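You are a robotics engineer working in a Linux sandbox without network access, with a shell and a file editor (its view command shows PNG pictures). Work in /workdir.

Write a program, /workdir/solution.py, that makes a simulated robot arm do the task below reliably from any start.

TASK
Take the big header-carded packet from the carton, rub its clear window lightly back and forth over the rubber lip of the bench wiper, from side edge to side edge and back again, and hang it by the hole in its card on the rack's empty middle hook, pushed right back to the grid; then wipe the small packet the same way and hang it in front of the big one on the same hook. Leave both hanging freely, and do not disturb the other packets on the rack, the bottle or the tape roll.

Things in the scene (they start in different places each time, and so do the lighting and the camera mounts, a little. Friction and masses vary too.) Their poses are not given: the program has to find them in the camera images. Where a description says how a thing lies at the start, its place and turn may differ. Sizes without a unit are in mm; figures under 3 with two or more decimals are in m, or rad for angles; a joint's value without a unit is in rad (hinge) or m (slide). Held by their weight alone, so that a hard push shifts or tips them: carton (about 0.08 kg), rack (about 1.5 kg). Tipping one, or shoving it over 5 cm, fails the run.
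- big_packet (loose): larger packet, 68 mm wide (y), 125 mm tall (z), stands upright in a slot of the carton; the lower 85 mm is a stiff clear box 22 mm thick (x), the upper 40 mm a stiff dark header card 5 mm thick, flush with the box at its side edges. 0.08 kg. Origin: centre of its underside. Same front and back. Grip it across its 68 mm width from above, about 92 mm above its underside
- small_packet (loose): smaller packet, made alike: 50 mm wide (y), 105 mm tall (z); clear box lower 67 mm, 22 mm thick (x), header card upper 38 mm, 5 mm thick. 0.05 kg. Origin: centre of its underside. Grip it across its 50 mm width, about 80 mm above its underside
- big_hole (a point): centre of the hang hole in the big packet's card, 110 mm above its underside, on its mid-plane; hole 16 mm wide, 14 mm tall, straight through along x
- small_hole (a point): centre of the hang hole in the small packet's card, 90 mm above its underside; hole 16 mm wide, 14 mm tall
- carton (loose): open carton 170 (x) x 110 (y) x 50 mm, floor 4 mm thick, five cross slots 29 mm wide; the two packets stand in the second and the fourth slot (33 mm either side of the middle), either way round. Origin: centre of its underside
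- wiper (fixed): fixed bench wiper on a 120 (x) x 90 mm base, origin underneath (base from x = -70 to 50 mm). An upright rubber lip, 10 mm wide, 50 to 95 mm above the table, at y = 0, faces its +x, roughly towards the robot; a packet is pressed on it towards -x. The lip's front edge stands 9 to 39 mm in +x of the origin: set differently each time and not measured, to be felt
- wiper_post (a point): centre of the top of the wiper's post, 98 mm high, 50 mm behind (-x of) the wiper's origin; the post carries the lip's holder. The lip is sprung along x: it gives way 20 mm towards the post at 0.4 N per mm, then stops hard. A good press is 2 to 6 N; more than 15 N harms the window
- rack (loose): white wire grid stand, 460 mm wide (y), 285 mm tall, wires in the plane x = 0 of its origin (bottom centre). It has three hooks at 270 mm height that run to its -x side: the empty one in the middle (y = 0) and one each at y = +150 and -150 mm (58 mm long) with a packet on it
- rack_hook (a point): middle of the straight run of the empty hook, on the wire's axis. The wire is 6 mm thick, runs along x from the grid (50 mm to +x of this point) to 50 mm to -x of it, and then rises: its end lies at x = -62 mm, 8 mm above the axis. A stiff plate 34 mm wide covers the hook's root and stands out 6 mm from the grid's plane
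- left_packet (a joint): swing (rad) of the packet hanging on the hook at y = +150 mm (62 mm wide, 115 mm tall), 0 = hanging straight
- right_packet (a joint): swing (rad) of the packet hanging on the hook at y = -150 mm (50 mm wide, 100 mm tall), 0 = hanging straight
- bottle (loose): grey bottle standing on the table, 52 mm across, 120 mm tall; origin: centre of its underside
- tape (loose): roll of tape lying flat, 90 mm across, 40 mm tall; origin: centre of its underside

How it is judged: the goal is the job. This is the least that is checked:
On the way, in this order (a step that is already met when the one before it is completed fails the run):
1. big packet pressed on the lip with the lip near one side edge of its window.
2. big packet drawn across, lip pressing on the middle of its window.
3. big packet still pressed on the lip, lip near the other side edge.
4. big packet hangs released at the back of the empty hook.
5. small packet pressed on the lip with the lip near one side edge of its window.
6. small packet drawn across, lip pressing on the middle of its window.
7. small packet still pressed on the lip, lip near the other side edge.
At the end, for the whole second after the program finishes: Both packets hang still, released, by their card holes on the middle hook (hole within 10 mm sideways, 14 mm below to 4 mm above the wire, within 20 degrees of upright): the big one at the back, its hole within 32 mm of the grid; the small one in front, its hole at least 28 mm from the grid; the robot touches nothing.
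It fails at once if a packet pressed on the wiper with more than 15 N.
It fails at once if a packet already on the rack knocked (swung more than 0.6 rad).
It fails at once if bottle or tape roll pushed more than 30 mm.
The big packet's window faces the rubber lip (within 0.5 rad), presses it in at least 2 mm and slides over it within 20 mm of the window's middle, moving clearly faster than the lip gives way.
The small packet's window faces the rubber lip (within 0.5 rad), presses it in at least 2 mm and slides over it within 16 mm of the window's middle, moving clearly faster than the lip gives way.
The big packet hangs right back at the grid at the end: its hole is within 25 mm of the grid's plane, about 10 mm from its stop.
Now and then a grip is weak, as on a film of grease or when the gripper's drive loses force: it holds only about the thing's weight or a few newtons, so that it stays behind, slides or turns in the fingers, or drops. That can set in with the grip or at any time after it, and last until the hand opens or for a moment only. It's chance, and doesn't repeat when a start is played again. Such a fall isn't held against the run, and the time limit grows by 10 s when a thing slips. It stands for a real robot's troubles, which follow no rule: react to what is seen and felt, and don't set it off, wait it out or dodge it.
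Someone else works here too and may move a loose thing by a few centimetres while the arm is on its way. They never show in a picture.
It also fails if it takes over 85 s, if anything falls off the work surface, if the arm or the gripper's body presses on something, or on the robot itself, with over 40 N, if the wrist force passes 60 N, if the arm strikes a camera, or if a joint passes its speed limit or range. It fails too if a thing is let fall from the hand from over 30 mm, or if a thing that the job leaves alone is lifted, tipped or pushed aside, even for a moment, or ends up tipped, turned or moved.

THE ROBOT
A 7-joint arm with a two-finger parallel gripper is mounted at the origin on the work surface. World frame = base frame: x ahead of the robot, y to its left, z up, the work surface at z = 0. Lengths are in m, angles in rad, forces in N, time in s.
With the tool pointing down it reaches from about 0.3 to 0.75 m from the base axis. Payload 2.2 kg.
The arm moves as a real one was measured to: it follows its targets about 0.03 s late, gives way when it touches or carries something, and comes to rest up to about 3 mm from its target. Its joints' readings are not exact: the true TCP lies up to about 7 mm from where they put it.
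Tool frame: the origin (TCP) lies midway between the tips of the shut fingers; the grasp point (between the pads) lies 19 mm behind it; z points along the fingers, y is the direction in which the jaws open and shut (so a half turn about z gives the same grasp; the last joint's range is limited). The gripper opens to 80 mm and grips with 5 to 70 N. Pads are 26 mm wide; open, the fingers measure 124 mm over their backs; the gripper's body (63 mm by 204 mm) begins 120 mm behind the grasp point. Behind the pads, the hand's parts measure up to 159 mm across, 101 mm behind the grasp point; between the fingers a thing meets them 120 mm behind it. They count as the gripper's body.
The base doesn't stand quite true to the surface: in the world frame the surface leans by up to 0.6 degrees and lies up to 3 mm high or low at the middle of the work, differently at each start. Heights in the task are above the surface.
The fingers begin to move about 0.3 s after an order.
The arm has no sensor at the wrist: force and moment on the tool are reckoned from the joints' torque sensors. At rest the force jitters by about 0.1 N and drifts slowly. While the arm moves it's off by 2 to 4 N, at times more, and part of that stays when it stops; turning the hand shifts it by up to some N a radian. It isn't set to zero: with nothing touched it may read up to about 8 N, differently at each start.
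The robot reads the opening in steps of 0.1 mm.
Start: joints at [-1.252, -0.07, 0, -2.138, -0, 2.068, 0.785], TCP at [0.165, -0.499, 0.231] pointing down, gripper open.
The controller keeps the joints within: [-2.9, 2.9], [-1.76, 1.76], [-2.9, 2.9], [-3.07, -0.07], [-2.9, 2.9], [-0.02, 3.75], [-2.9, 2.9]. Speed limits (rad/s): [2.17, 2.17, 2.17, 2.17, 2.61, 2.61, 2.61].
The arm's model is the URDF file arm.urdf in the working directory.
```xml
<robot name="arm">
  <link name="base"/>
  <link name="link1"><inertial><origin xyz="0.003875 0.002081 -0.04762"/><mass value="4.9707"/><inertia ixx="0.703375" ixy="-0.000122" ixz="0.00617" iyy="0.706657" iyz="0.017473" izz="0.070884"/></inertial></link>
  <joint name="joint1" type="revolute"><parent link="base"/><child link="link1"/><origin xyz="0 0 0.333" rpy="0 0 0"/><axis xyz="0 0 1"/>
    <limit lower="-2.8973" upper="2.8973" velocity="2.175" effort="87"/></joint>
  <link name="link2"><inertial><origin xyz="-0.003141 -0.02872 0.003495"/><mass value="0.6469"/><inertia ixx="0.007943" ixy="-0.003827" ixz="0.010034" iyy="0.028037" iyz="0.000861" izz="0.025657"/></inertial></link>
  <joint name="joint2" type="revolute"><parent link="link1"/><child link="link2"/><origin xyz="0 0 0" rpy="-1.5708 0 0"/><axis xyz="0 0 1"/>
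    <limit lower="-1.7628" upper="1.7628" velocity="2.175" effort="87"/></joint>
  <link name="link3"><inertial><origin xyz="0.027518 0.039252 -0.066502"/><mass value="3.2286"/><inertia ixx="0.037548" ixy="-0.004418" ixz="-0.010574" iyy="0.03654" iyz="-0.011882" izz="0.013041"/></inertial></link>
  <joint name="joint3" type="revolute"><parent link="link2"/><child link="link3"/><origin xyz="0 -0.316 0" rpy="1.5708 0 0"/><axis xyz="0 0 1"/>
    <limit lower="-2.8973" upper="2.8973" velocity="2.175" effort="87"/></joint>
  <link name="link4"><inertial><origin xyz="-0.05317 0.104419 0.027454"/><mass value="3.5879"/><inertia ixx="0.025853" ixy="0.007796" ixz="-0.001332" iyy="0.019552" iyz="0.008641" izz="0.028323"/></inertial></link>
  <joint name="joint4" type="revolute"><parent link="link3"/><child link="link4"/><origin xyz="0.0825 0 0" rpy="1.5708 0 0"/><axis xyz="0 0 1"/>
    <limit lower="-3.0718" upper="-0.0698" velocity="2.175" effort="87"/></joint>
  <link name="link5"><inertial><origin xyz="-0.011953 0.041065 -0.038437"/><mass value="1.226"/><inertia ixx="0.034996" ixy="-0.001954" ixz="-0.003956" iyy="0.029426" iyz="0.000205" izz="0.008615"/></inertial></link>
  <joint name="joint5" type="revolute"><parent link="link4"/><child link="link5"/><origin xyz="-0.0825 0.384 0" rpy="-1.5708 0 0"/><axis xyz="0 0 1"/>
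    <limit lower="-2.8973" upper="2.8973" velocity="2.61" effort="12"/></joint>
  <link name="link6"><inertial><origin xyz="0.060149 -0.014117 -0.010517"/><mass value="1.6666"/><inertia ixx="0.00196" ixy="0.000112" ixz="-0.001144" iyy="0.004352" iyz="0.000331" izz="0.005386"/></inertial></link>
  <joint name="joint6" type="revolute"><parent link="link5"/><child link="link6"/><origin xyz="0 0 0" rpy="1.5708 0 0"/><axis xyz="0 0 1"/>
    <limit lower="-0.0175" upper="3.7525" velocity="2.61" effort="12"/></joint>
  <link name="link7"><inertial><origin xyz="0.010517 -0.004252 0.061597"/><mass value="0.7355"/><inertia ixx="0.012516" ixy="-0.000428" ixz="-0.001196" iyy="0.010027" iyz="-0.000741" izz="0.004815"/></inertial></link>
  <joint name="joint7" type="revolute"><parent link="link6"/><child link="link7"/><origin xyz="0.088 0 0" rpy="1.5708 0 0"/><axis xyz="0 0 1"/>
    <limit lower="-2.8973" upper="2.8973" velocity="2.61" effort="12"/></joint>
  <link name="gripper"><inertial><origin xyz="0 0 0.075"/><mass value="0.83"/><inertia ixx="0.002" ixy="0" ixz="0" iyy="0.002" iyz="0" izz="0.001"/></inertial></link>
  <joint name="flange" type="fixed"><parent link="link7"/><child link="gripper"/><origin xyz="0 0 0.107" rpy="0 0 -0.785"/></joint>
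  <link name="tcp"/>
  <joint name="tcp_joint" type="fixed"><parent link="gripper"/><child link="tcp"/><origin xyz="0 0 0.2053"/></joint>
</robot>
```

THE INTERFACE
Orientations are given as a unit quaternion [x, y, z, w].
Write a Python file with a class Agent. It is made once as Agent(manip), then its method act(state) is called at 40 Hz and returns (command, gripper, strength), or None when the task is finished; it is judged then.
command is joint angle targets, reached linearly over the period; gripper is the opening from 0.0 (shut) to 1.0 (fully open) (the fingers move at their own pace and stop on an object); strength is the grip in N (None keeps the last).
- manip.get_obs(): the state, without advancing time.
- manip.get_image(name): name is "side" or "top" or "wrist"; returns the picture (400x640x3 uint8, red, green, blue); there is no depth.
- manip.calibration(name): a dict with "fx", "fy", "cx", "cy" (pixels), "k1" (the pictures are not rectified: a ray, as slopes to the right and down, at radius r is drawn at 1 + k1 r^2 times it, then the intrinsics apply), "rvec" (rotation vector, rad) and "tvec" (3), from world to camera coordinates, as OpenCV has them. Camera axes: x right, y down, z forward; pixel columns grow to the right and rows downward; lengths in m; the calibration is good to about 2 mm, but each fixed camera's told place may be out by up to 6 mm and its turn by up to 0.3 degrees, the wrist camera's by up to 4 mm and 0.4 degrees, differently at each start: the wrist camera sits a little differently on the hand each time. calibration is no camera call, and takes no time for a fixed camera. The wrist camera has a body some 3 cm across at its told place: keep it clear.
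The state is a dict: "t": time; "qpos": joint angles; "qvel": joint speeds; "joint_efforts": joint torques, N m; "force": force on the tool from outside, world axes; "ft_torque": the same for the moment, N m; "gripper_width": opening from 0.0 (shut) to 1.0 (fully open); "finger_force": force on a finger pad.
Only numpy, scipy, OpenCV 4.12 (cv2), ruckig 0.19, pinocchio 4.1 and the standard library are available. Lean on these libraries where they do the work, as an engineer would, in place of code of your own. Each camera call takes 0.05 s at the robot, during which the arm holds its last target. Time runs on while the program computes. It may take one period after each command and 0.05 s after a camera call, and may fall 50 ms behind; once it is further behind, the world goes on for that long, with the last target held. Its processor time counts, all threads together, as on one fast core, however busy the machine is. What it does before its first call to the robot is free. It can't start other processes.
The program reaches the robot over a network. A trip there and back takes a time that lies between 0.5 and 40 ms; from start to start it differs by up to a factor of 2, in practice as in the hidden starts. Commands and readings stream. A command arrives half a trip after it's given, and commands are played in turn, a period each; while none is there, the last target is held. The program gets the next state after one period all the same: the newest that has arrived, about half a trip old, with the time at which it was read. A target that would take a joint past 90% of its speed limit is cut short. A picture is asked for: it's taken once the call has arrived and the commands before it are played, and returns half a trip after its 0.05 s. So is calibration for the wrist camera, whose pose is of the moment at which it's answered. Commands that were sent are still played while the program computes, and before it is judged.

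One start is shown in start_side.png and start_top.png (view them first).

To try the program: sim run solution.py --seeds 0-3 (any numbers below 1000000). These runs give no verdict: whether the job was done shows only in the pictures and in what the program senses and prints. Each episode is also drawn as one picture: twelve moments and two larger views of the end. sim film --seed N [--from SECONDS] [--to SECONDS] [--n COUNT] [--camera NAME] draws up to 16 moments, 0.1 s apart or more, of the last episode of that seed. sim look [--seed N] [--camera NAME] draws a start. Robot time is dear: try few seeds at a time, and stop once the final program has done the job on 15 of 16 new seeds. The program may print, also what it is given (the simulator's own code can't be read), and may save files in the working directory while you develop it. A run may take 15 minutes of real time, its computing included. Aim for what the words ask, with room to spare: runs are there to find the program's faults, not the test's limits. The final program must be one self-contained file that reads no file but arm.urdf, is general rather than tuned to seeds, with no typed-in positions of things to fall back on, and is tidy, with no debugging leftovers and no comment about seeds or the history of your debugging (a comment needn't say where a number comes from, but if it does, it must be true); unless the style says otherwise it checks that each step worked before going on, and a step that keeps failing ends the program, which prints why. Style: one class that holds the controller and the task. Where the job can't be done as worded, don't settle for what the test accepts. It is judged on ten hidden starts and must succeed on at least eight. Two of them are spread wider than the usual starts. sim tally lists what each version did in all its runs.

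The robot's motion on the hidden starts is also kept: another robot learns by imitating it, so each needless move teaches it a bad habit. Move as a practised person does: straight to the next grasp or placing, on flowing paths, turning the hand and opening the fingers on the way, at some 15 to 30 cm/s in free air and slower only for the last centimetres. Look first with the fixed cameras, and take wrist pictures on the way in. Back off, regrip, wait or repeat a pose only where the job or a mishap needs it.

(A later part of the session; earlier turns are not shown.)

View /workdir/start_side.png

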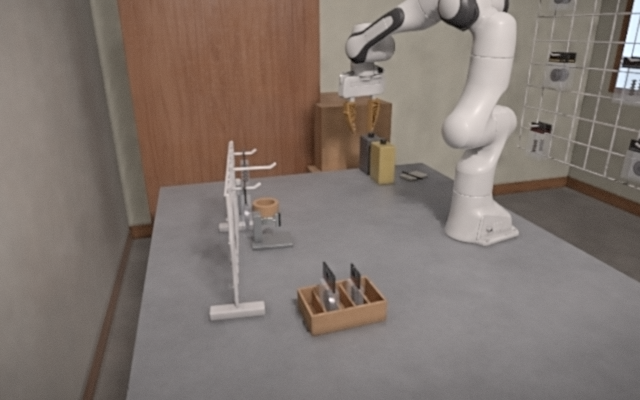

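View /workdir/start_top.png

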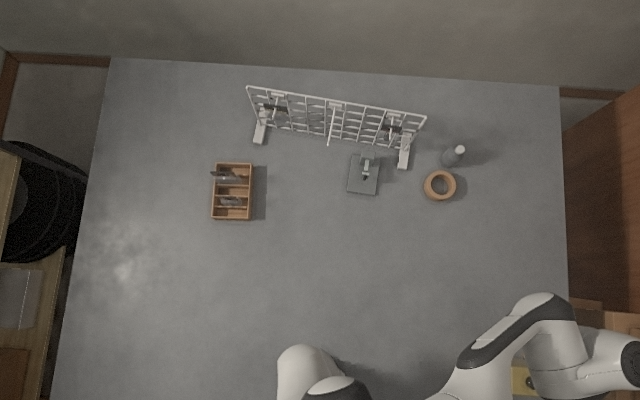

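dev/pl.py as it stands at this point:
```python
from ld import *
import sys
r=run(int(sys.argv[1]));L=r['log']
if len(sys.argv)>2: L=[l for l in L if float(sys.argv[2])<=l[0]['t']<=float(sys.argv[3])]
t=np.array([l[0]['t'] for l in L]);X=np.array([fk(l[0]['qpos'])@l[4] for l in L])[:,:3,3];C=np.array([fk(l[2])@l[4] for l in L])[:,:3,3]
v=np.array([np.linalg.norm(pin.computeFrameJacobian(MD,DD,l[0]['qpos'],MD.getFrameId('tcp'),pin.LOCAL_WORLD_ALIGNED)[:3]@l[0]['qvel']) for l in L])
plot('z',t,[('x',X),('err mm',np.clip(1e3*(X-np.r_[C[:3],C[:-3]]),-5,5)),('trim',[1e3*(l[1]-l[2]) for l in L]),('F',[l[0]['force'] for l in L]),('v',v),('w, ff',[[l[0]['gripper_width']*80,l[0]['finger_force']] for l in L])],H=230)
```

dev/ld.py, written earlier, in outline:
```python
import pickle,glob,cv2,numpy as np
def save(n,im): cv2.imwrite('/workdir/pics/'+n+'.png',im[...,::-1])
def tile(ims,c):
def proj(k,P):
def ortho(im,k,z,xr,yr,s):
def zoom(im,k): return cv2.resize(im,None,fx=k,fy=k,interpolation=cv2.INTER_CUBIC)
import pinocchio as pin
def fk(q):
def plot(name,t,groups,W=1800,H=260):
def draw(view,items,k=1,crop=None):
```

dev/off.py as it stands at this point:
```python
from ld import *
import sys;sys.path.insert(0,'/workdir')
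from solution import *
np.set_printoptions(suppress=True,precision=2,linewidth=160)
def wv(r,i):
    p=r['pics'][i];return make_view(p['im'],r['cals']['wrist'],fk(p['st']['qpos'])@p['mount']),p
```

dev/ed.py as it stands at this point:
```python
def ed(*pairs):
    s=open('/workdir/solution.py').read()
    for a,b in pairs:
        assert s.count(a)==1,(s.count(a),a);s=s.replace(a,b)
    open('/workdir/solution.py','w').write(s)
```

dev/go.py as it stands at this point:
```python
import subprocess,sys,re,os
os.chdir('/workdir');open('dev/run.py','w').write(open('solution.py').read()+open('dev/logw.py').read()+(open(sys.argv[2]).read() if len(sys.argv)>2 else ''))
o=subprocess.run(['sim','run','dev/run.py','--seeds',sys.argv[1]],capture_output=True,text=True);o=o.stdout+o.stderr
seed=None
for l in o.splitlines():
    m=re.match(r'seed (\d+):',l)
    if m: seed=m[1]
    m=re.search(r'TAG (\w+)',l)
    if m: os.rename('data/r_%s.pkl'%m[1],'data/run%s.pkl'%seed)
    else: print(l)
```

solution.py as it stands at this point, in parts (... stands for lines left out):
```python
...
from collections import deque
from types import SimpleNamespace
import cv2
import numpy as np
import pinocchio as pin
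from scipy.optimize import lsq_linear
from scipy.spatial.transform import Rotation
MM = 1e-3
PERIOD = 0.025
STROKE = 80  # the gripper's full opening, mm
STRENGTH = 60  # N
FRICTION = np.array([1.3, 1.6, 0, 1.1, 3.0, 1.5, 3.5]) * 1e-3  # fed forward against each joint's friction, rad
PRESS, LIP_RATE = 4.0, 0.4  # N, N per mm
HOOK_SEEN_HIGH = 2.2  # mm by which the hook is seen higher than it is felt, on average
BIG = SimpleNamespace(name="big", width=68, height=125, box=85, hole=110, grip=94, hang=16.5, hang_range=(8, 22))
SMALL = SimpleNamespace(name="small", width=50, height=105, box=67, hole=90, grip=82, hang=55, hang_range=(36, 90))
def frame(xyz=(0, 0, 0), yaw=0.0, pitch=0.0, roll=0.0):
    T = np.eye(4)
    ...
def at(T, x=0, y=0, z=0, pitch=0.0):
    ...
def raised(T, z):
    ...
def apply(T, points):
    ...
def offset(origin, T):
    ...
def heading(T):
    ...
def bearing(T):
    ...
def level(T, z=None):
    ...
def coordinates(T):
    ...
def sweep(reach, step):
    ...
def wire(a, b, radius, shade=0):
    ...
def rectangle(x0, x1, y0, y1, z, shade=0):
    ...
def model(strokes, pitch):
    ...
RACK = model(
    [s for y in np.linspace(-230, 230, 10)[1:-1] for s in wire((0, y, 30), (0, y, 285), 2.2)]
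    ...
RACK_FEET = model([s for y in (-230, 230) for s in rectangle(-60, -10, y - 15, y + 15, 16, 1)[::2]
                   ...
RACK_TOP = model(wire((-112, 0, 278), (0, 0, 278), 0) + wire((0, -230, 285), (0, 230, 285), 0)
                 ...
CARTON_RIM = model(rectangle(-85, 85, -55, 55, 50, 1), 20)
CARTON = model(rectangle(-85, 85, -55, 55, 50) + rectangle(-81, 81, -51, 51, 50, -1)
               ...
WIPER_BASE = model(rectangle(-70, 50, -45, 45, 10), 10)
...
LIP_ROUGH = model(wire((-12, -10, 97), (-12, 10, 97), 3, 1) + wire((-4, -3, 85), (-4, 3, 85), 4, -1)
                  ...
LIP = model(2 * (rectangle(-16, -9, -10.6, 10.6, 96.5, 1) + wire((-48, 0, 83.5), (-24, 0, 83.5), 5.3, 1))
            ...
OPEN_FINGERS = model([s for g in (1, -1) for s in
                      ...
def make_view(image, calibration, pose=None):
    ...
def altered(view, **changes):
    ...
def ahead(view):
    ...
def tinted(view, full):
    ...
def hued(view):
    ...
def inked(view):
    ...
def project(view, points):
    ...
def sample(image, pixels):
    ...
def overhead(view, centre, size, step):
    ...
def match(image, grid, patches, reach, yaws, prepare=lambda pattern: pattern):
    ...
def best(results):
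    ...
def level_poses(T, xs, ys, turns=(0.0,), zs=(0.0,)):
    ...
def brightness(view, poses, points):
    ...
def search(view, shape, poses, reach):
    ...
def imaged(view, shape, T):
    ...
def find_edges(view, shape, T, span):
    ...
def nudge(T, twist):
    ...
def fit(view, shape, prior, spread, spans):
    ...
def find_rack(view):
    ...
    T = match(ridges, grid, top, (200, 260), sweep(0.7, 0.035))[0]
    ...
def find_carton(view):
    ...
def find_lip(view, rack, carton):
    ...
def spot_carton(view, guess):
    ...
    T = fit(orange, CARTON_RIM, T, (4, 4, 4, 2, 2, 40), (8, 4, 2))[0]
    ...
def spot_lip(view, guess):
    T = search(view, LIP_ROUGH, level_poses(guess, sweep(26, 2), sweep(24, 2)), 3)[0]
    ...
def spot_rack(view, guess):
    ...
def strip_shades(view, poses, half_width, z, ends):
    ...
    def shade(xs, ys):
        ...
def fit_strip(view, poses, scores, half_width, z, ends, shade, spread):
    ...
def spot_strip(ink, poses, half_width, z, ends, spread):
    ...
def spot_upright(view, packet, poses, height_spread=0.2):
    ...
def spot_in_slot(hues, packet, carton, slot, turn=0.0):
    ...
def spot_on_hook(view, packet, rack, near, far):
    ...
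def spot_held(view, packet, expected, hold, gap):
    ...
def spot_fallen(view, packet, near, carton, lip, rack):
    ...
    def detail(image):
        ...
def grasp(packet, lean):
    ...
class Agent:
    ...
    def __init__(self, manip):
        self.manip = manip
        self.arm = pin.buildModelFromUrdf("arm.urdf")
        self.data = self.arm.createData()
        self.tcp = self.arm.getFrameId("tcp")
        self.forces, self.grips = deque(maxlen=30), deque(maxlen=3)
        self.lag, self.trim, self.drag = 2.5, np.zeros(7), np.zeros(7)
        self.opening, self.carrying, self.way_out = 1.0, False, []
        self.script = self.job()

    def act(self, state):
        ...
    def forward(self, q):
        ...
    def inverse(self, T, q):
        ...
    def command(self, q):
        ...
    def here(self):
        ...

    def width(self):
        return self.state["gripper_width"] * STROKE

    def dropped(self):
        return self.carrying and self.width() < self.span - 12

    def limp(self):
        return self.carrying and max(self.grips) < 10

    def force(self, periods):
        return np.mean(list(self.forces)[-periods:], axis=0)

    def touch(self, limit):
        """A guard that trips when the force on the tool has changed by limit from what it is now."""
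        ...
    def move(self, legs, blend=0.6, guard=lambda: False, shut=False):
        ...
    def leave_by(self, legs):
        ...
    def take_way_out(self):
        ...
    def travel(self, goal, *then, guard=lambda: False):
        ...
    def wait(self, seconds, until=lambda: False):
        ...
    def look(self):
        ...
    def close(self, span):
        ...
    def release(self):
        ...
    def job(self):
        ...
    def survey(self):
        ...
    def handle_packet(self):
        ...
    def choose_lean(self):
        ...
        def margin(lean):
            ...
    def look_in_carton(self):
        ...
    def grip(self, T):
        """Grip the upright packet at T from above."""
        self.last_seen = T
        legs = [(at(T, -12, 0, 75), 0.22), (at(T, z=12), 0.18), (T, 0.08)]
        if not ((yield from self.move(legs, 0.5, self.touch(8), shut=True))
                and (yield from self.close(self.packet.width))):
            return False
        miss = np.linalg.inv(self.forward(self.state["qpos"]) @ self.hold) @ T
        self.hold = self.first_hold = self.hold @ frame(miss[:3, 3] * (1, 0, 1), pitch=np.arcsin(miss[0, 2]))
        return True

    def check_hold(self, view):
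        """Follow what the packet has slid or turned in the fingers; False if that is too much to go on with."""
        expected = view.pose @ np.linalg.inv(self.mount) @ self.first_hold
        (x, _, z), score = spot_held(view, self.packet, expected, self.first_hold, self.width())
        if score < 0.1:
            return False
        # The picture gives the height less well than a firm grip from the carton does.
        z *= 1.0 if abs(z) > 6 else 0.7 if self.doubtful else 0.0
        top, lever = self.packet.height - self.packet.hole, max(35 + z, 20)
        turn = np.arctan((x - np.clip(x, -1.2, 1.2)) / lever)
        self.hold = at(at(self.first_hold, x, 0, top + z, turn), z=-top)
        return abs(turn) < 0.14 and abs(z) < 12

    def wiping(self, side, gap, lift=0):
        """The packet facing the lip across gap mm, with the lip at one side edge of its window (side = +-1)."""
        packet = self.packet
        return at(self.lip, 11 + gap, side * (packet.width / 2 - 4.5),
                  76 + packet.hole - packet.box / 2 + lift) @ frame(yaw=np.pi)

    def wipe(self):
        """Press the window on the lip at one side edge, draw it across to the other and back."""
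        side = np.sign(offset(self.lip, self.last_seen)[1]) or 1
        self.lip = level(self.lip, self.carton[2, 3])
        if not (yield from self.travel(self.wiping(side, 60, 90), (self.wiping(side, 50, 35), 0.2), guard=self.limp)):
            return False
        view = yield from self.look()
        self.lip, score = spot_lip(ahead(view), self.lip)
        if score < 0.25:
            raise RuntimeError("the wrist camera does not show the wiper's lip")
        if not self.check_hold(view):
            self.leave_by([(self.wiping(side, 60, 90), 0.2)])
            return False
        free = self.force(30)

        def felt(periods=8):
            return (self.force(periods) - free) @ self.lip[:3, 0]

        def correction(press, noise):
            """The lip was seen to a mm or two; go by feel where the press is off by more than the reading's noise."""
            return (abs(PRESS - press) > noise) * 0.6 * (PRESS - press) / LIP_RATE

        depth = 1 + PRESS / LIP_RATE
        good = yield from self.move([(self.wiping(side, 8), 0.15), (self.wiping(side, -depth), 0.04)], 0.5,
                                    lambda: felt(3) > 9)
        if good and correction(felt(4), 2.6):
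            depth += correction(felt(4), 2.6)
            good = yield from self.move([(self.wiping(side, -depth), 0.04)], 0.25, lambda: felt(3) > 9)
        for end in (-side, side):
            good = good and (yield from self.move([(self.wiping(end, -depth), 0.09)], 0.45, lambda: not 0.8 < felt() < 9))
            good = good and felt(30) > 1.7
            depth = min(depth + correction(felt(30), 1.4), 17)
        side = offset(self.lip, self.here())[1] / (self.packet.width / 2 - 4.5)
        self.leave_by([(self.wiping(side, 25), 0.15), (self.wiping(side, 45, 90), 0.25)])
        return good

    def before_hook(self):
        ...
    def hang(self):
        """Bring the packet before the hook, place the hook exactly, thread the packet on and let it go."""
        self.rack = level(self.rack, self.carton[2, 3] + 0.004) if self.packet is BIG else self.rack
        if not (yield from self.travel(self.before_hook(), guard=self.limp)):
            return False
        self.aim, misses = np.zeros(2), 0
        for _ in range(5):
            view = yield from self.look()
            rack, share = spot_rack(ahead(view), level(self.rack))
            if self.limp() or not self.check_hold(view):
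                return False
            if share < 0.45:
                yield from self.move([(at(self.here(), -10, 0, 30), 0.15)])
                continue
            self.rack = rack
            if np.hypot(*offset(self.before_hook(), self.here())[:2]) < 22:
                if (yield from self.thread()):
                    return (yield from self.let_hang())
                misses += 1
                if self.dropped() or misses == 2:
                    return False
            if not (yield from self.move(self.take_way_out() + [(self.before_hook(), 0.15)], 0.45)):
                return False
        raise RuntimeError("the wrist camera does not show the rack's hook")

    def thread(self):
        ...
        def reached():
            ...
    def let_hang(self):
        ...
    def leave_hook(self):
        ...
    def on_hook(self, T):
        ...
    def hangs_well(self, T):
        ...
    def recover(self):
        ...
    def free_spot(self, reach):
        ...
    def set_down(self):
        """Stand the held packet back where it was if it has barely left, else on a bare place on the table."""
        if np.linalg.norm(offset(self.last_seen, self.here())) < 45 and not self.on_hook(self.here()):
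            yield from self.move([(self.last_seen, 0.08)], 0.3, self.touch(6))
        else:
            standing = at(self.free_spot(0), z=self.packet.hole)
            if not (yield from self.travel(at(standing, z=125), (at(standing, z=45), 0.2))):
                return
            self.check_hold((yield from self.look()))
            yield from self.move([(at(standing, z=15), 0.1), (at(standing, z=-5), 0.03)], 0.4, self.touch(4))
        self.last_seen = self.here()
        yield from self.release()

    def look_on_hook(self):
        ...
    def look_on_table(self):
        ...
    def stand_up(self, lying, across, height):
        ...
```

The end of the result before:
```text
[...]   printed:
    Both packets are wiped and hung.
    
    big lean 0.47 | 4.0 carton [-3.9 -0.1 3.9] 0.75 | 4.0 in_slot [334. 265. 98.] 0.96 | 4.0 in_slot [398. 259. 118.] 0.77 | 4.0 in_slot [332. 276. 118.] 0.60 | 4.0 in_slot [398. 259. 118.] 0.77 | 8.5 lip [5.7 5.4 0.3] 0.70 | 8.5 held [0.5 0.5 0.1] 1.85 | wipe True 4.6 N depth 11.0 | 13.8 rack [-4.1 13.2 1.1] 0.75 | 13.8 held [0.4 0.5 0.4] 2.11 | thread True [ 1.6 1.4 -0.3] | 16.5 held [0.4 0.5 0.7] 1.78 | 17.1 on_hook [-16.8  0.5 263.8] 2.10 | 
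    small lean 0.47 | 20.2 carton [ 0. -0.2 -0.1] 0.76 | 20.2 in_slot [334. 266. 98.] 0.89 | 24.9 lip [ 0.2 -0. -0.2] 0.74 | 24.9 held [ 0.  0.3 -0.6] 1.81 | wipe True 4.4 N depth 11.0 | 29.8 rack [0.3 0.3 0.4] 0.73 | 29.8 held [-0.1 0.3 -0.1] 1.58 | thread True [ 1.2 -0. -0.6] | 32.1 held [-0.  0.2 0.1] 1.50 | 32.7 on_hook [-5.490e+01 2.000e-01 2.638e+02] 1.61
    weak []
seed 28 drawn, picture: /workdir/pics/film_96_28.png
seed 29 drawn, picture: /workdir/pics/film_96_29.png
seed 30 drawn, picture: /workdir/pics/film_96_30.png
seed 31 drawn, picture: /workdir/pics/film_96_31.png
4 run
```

```bash
cd /workdir/dev; python3 pl.py 29 4 44; python3 -c "
from ld import *
P=run(29)['pics'];print([round(p['st']['t'],1) for p in P])
save('a',tile([p['im'] for p in P[3:12]],3))"
```

View /workdir/pics/z.png

View /workdir/pics/a.png

```text
[0.1, 0.1, 4.2, 8.7, 14.7, 16.3, 19.7, 23.5, 25.1, 28.2, 32.0, 34.8, 35.4, 37.8, 42.1, 47.0, 52.2, 54.4, 55.1]
```

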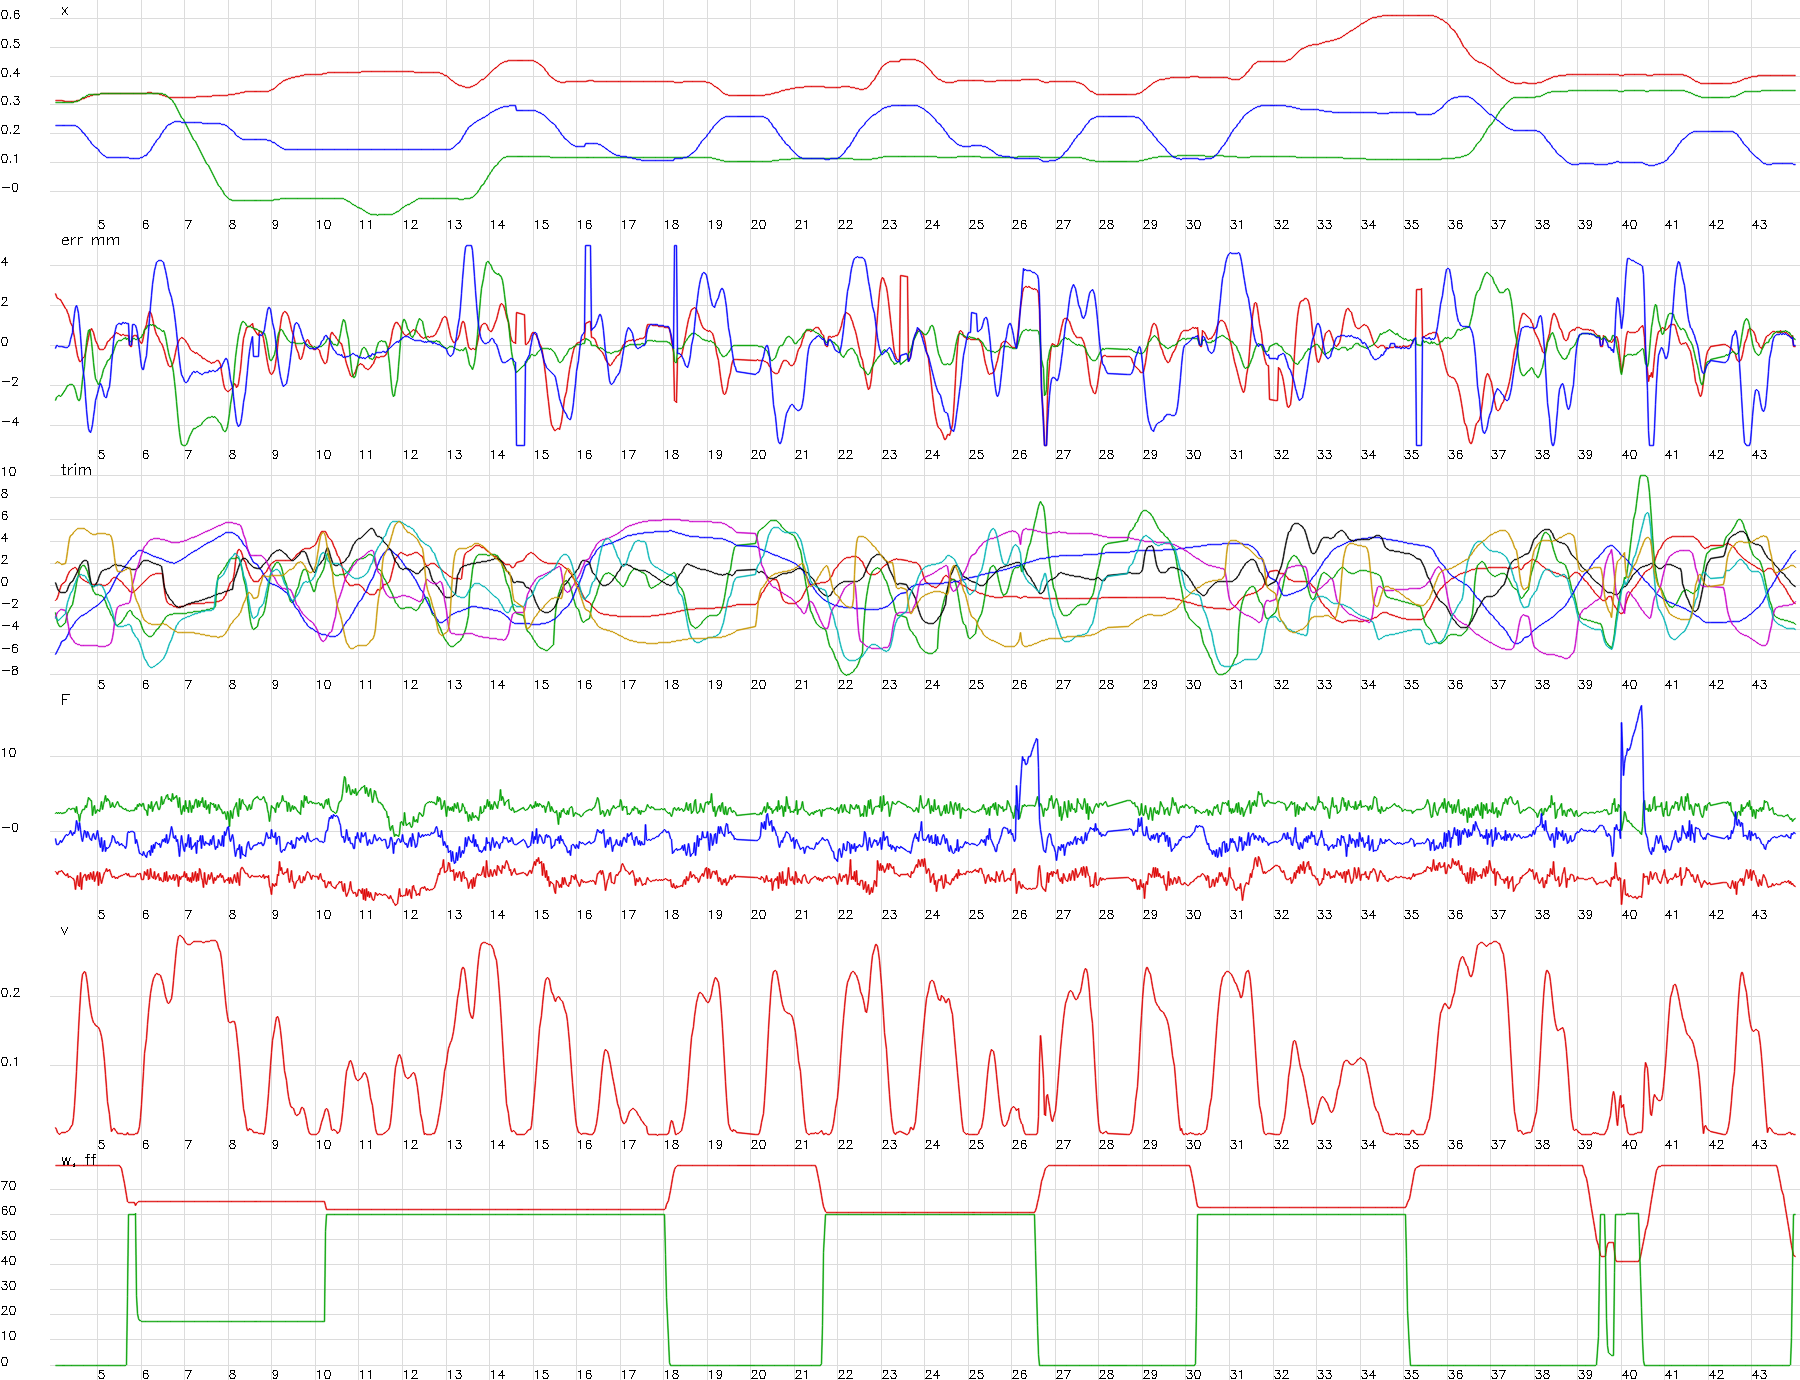

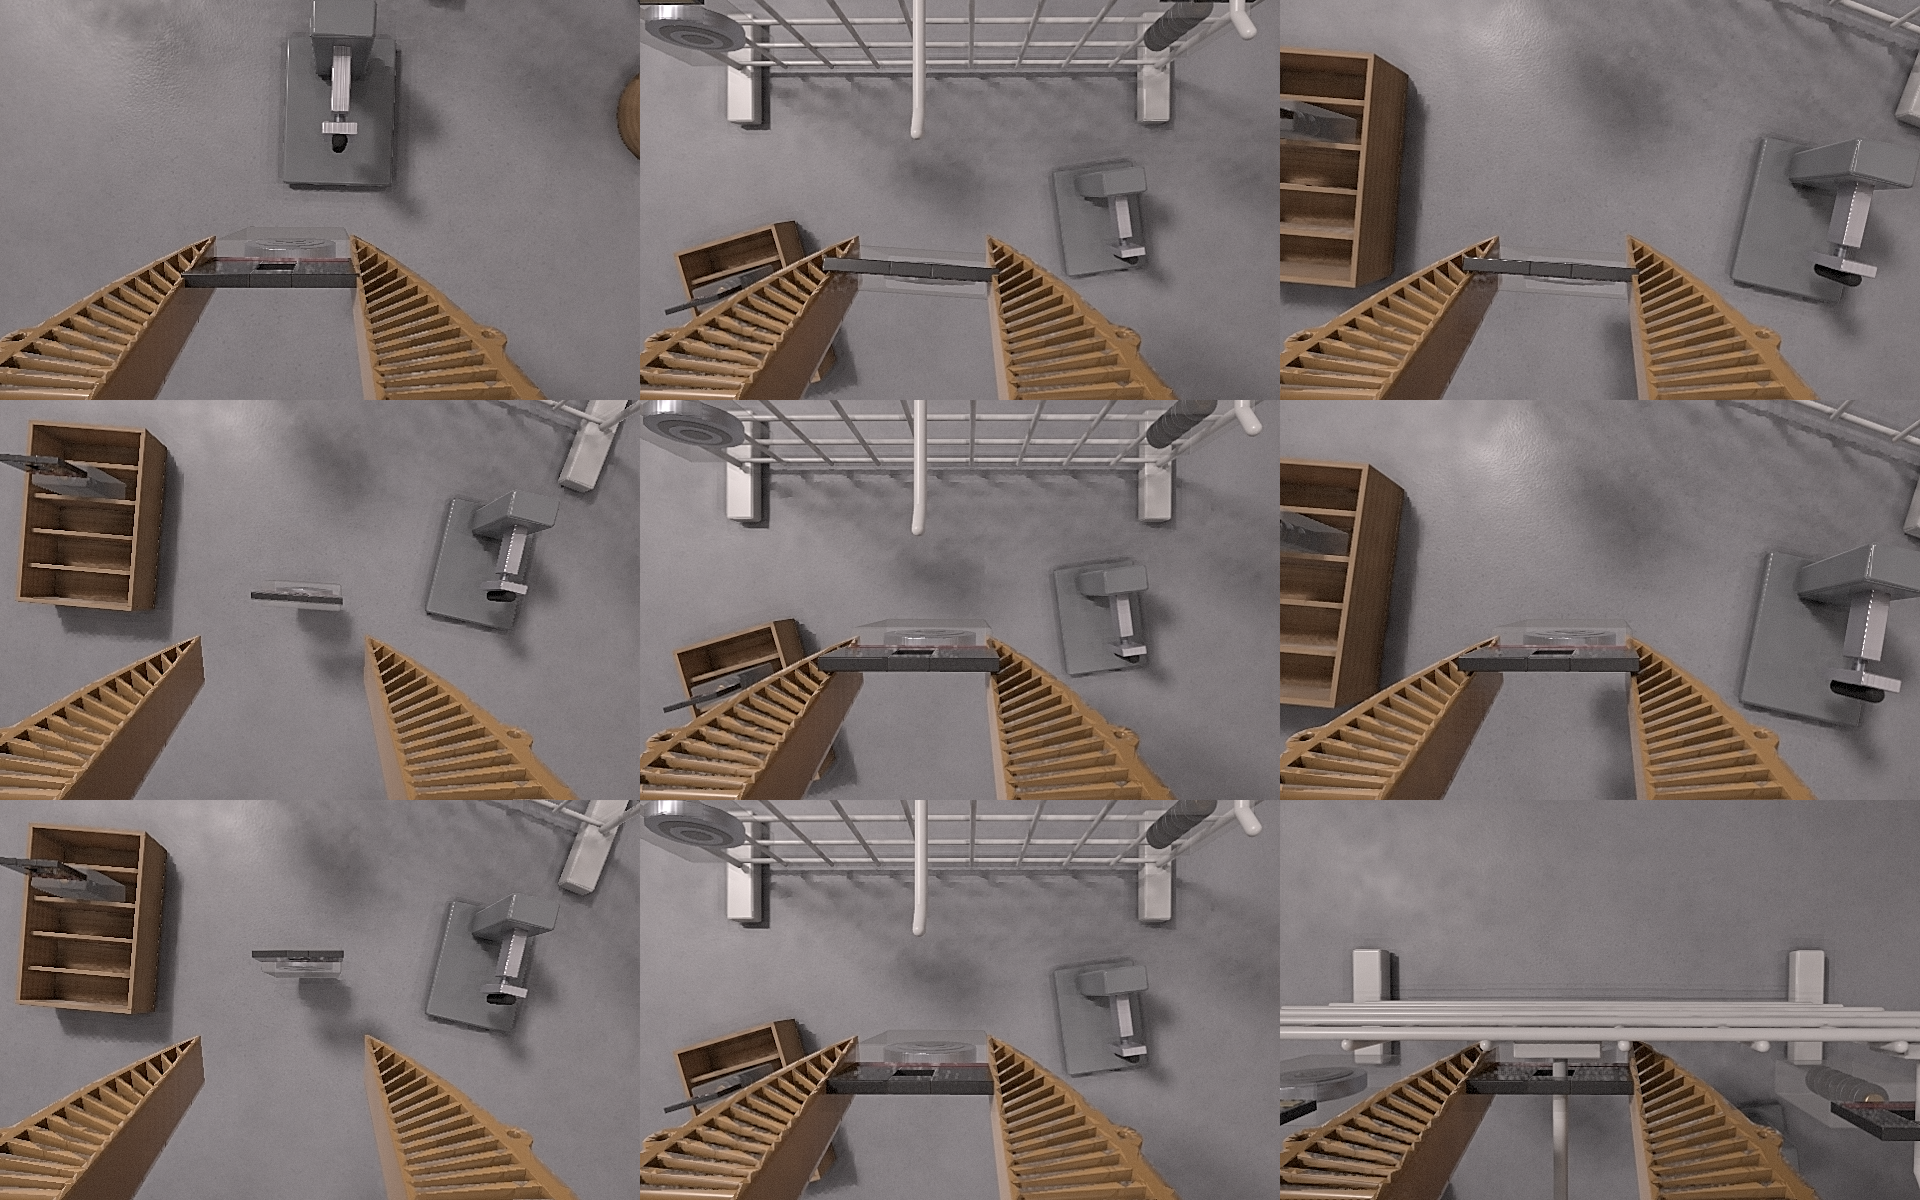

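```bash
cd /workdir/dev; cat > t19.py <<'E'
from off import *
r=run(29);ims=[]
for name,i,res in r['res']:
    if name=='spot_fallen':
        v,p=wv(r,i);T=res[0];print(T.round(3));ims.append(draw(v,[(model(rectangle(-2.5,2.5,-34,34,15)+rectangle(-11,11,-34,34,-110),6),T)],4,(project(v,T[:3,3]),80))[120:520])
L=r['log']
for t in (21.3,21.5,21.7,22,30.3):
    l=min(L,key=lambda l:abs(l[0]['t']-t));print(t,l[2][3],(fk(l[0]['qpos'])@l[4]).round(3)[:3].ravel(),l[4].round(3)[:3].ravel())
save('a',tile(ims+[p['im'] for p in run(27)['pics'][-2:]],2))
E
python3 t19.py
```

View /workdir/pics/a.png

```text
[[ 0.97 -0.24  0.    0.36]
 [ 0.24  0.97 -0.    0.11]
 [ 0.    0.    1.    0.11]
 [ 0.    0.    0.    1.  ]]
[[ 0.96 -0.29  0.    0.4 ]
 [ 0.29  0.96  0.    0.12]
 [-0.    0.    1.    0.11]
 [ 0.    0.    0.    1.  ]]
21.3 -3.025113034831478 [ 0.97 -0.24 -0.    0.36  0.24  0.97 -0.    0.11  0.    0.    1.    0.11] [ 0.97 -0.    0.26  0.01 -0.   -1.    0.    0.    0.26 -0.   -0.97 -0.03]
21.5 -3.025142666119508 [ 0.97 -0.24 -0.    0.36  0.24  0.97 -0.    0.11  0.    0.    1.    0.11] [ 0.97 -0.    0.26  0.01 -0.   -1.    0.    0.    0.26 -0.   -0.97 -0.03]
21.7 -3.0251408638964596 [ 0.97 -0.24  0.    0.36  0.24  0.97 -0.    0.11  0.    0.    1.    0.11] [ 0.97 -0.    0.26  0.01 -0.   -1.    0.    0.    0.26 -0.   -0.97 -0.03]
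22 -3.019958694102234 [ 0.97 -0.24 -0.    0.36  0.24  0.97  0.    0.11  0.   -0.    1.    0.12] [ 0.97 -0.    0.26  0.01 -0.   -1.    0.    0.    0.26 -0.   -0.97 -0.03]
30.3 -2.917190119933912 [ 0.96 -0.29  0.    0.4   0.29  0.96 -0.    0.12 -0.    0.    1.    0.11] [ 0.97 -0.    0.26  0.01 -0.   -1.    0.    0.    0.26 -0.   -0.97 -0.03]
```

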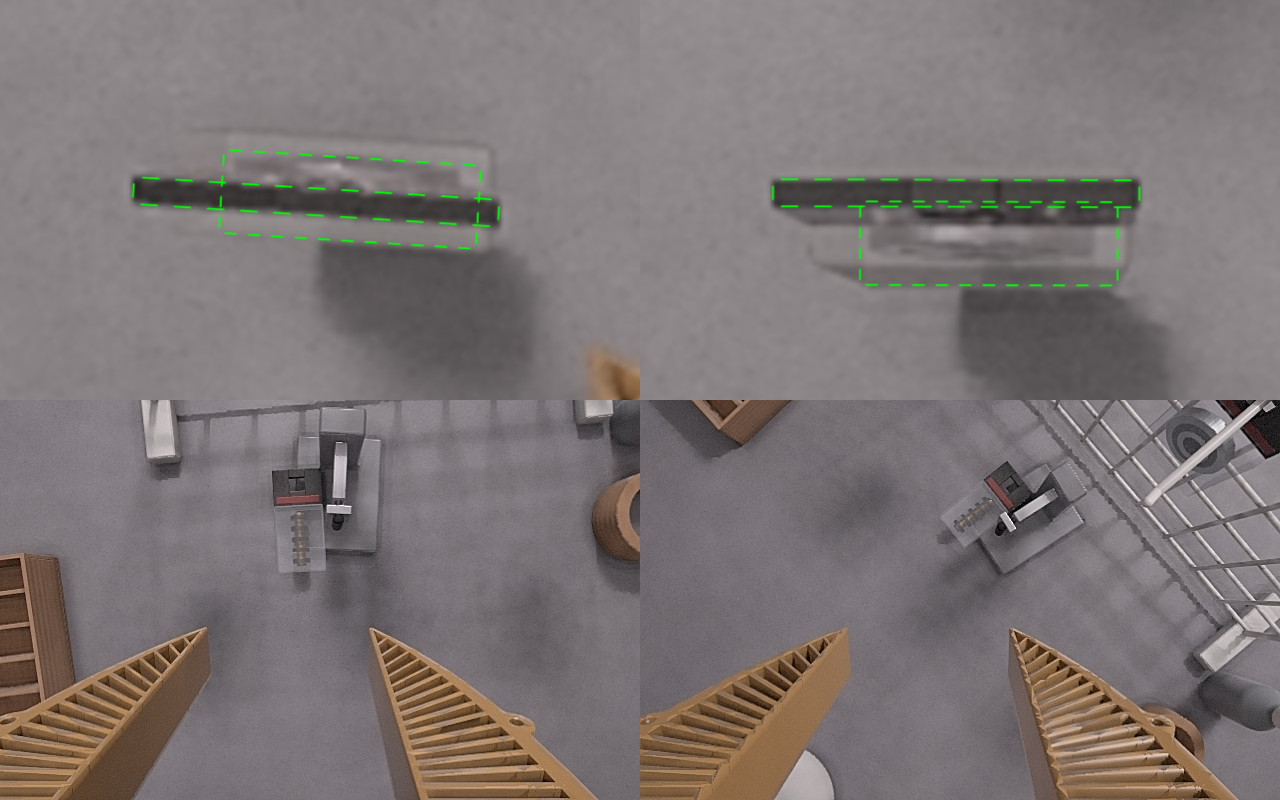

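```bash
cd /workdir/dev; cat > e13.py <<'E'
from ed import ed
s=open('/workdir/solution.py').read()
ed(('''    def limp(self):
        return self.carrying and max(self.grips) < 10
''','''    def limp(self, needed=10):
        """Whether the fingers' force has fallen under what is needed; by default, just to carry the packet."""
        return self.carrying and max(self.grips) < needed
'''),
('''        if not (yield from self.travel(self.wiping(side, 60, 90), (self.wiping(side, 50, 35), 0.2), guard=self.limp)):
''','''        if not (yield from self.travel(self.wiping(side, 60, 90), (self.wiping(side, 50, 35), 0.2),
                                       guard=lambda: self.limp(0.6 * STRENGTH))):
'''),
('''pitch=np.arcsin(miss[0, 2]))
''','''pitch=np.arcsin(miss[0, 2]))
        self.fresh_grip = True
'''),
(s[s.index('        top, lever = self.packet'):s.index('    def wiping(self')],'''        if self.fresh_grip:  # nothing has pushed on the packet yet, so it has not turned
            self.hold, self.first_hold = at(self.first_hold, x, 0, z), at(self.first_hold, x)
            self.fresh_grip = False
            return -5 < x < 8 and abs(z) < 12
        top, lever = self.packet.height - self.packet.hole, max(35 + z, 20)
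        turn = np.arctan((x - np.clip(x, -1.2, 1.2)) / lever)
        self.hold = at(at(self.first_hold, x, 0, top + z, turn), z=-top)
        return abs(turn) < 0.14 and abs(z) < 12

'''),
('''            if self.limp() or not self.check_hold(view):
                return False
''','''            if not self.check_hold(view):
                self.wiped = misses > 0  # if it turned on the lip, its window did not lie flat on it
                return False
            if self.limp():
                return False
'''),
('self.move([(self.last_seen, 0.08)], 0.3, self.touch(6))','self.move([(at(self.last_seen, z=6), 0.05)], 0.3, self.touch(4))'),
('''self.opening, self.carrying, self.way_out = 1.0, False, []
''','''self.opening, self.carrying, self.way_out = 1.0, False, []
'''))
E
python3 e13.py
cat > t20.py <<'E'
from off import *
r=run(27)
for i in (-2,-1):
    v,p=wv(r,i);near=p['last_seen'][:3,3].copy();near[2]=p['carton'][2,3]+.006
    import solution as S
    b=S.best;log=[];S.best=lambda x:(log.append(x),b(x))[1]
    far=frame((2,2,0));o=spot_fallen(v,SMALL,near,p['carton'],at(p['lip'],0,40),p['rack']);S.best=b
    print([(x[0][:3,3].round(3),round(heading(x[0]),2),x[1]) for x in log[-1]],p['lip'][:3,3])
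E
python3 t20.py; python3 go.py 29; python3 go.py 32-34
```

```text
[(array([0.47, 0.07, 0.1 ]), np.float64(-0.07), np.float32(6.869209)), (array([0.48, 0.05, 0.04]), np.float64(-0.19), 5.268962860107422), (array([0.48, 0.08, 0.02]), np.float64(3.08), 5.968761444091797)] [0.43 0.05 0.01]
[(array([0.48, 0.06, 0.1 ]), np.float64(-0.04), np.float32(0.0)), (array([0.49, 0.07, 0.04]), np.float64(-1.59), 5.305927276611328), (array([0.49, 0.08, 0.02]), np.float64(-0.05), 6.039970874786377)] [0.43 0.05 0.01]
seed 29: ran (44.17 s, 0.62 s of it while the program computed)
  peaks (forces smoothed over 0.04 s; joint_speed as a share of its limit): {'wrist_N': 5.95, 'joint_speed': 0.45}
  printed:
    24.1 s: setting the small packet down to grip it afresh.
    Both packets are wiped and hung.
    
    big lean 0.26 | 4.2 carton [7.2 3.2 0.9] 0.83 | 4.2 in_slot [338. 355. 95.] 0.62 | 4.2 in_slot [410. 333. 115.] 0.22 | 4.2 in_slot [404. 354. 95.] 0.49 | 4.2 in_slot [341. 340. 115.] 0.77 | 4.2 in_slot [341. 340. 115.] 0.77 | 8.7 lip [-1. -1. -0.5] 0.76 | 8.7 held [-0.2 0.2 -0.9] 1.76 | wipe True 3.3 N depth 11.0 | 14.3 rack [ 6.1 -2.6 1.8] 0.76 | 14.3 held [-0.1 0.3 -1.7] 1.73 | thread True [-1. -1.3 0.8] | 17.0 held [-0.2 0.3 -1.5] 1.76 | 17.6 on_hook [-16.6  0.4 263.8] 1.18 | 
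    small lean 0.26 | 20.1 carton [ 0.3 -1.2 -0.5] 0.76 | 20.1 in_slot [405. 350. 94.] 0.50 | wipe False -0.1 N depth -55.4 | 25.9 held [-0.8 0.4 -1.6] 1.72 | 
    small lean 0.26 | 29.3 upright [383. 119. 91.] 1.29 | 29.3 fallen [383. 119. 91.] 13.46 | 33.7 lip [ 0. -0.5 0.2] 0.76 | 33.7 held [-1.1 0.1 1. ] 1.78 | wipe True 3.2 N depth 11.0 | 38.9 rack [ 0.2 -0.1 -0.1] 0.74 | 38.9 held [-0.3 0.5 -0.7] 1.70 | thread True [-1.6 0.1 0. ] | 41.2 held [-0.3 0.4 -0.6] 1.61 | 41.9 on_hook [-54.8  0.6 263.8] 0.93
    weak [23.9]
seed 29 drawn, picture: /workdir/pics/film_97_29.png
1 run
seed 32: ran (45.91 s, 0.81 s of it while the program computed)
  peaks (forces smoothed over 0.04 s; joint_speed as a share of its limit): {'wrist_N': 14.74, 'joint_speed': 0.51}
  printed:
    24.6 s: setting the small packet down to grip it afresh.
    28.9 s: setting the small packet down to grip it afresh.
    Both packets are wiped and hung.
    
    big lean 0.34 | 2.4 carton [ 1.9 -14.1  3.7] 0.70 | 2.4 in_slot [ 470. -345.  98.] 0.73 | 2.4 in_slot [ 536. -341. 118.] 0.44 | 2.4 in_slot [ 543. -327.  98.] 0.12 | 2.4 in_slot [ 536. -341. 118.] 0.44 | 6.7 lip [-1.1 7.6 -0.1] 0.84 | 6.7 held [-0.3 -0.1 -4.9] 0.42 | wipe True 4.1 N depth 11.0 | 11.9 rack [ 4.4 -11.1 -0.1] 0.69 | 11.9 held [-0.3 -0. -7.9] 0.27 | thread False [-1.  0.1 -5.4] | 15.4 rack [-56.8 -2.5  1.2] 0.65 | 15.4 held [-0.1 0.3 -6. ] 0.33 | 16.5 rack [-0.8 0.2 -3. ] 0.65 | 16.5 held [-0.2 -0.4 -7.9] 0.30 | thread True [-2.4 -1.4 0.5] | 19.1 held [-0.2 0.1 -6.5] 0.32 | 19.7 on_hook [-14.6  1.4 263.8] 0.32 | 
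    small lean 0.47 | 22.7 carton [-0.4 -0.3 -0.3] 0.70 | 22.7 in_slot [ 469. -346.  97.] 0.93 | wipe False 0.0 N depth -102.7 | 
    small lean 0.47 | 26.8 carton [0.5 0.2 0.3] 0.70 | 26.8 in_slot [ 469. -346.  98.] 0.79 | wipe False 0.0 N depth -102.8 | 
    small lean 0.47 | 31.1 carton [-0.1 -0.2 0.3] 0.71 | 31.1 in_slot [ 470. -348.  98.] 0.79 | 35.7 lip [ 0.3 -0.5 0.1] 0.84 | 35.7 held [-0.2 -0.5 4.9] 0.47 | wipe True 3.1 N depth 11.0 | 40.7 rack [-0.5 1.2 1. ] 0.62 | 40.7 held [-0. -0.5 5. ] 0.44 | thread True [-0.6 -1.4 0.6] | 43.0 held [ 0.4 -0.8 0.3] 0.40 | 43.6 on_hook [-54.4  2.5 263.8] 0.48
    weak [24.5, 28.7]
seed 33: ran (34.34 s, 0.25 s of it while the program computed)
  peaks (forces smoothed over 0.04 s; joint_speed as a share of its limit): {'wrist_N': 5.59, 'joint_speed': 0.51}
  printed:
    Both packets are wiped and hung.
    
    big lean 0.26 | 2.4 carton [ 3. -4.2 2.8] 0.84 | 2.4 in_slot [ 403. -300.  97.] 1.03 | 2.4 in_slot [ 467. -282. 117.] 0.68 | 2.4 in_slot [ 473. -290.  97.] 0.33 | 2.4 in_slot [ 467. -282. 117.] 0.68 | 7.2 lip [-0.9 -0.8 0.3] 0.79 | 7.2 held [ 0.5 0. -0.3] 1.21 | wipe True 4.0 N depth 13.1 | 12.8 rack [ 6.1 -2.6 -2.5] 0.72 | 12.8 held [0. 0. 0.4] 2.19 | thread True [-1.  1.4 -0. ] | 15.5 held [-0.  0.1 -0.1] 2.24 | 16.1 on_hook [-16.4  1.3 263.8] 1.99 | 
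    small lean 0.26 | 19.2 carton [-0.4 -0.5 0. ] 0.84 | 19.2 in_slot [ 402. -301.  97.] 0.98 | 24.0 lip [-0.2 -0.2 -0.2] 0.78 | 24.0 held [ 0.2 0.5 -1.8] 0.72 | wipe True 3.9 N depth 13.1 | 29.2 rack [ 0.1 -0.1 -0.4] 0.68 | 29.2 held [ 0.1 0.4 -0.2] 2.12 | thread True [-1.8 0.5 0.3] | 31.5 held [ 0.1 0.3 -0.4] 2.17 | 32.1 on_hook [-55.1  0.5 263.8] 1.81
    weak []
seed 34: ran (36.6 s, 0.33 s of it while the program computed)
  peaks (forces smoothed over 0.04 s; joint_speed as a share of its limit): {'wrist_N': 5.04, 'joint_speed': 0.4}
  printed:
    19.9 s: setting the small packet down to grip it afresh.
    Both packets are wiped and hung.
    
    big lean 0.26 | 2.4 carton [ 0.6 -1.2 -0.1] 0.85 | 2.4 in_slot [ 443. -337.  94.] 0.79 | 2.4 in_slot [ 507. -325. 114.] 1.06 | 2.4 in_slot [ 510. -312.  94.] 0.62 | 2.4 in_slot [ 443. -337. 114.] 0.17 | 2.4 in_slot [ 507. -325. 114.] 1.06 | 6.7 lip [-4.7 -1.7 -0.2] 0.87 | 6.7 held [ 0.2 0.2 -0.2] 1.44 | wipe True 3.9 N depth 11.0 | 11.9 rack [ 4.1 0.6 -0.3] 0.79 | 11.9 held [ 0.2 0.1 -1.1] 1.33 | thread True [-1.3 1.1 -0.5] | 14.6 held [ 0.3 0.1 -0.6] 1.31 | 15.2 on_hook [-1.660e+01 2.000e-01 2.638e+02] 1.03 | 
    small lean 0.26 | 18.0 carton [-0.4 -0.3 0. ] 0.81 | 18.0 in_slot [ 443. -337.  94.] 0.82 | wipe False 0.0 N depth -82.8 | 
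    small lean 0.26 | 22.1 carton [0.4 0.2 0. ] 0.82 | 22.1 in_slot [ 443. -337.  94.] 1.00 | 26.5 lip [ 0. -0.1 0.1] 0.85 | 26.5 held [-0.3 0.5 -2.4] 1.52 | wipe True 4.1 N depth 11.0 | 31.4 rack [-0.2 -0.3 0.1] 0.72 | 31.4 held [ 0.  0.5 -2.7] 1.38 | thread True [ 0.9 1.2 -0.5] | 33.7 held [ 0.1 0.5 -2.4] 1.27 | 34.3 on_hook [-5.470e+01 -2.000e-01 2.638e+02] 0.87
    weak [19.8]
seed 32 drawn, picture: /workdir/pics/film_100_32.png
seed 33 drawn, picture: /workdir/pics/film_100_33.png
seed 34 drawn, picture: /workdir/pics/film_100_34.png
3 run
```

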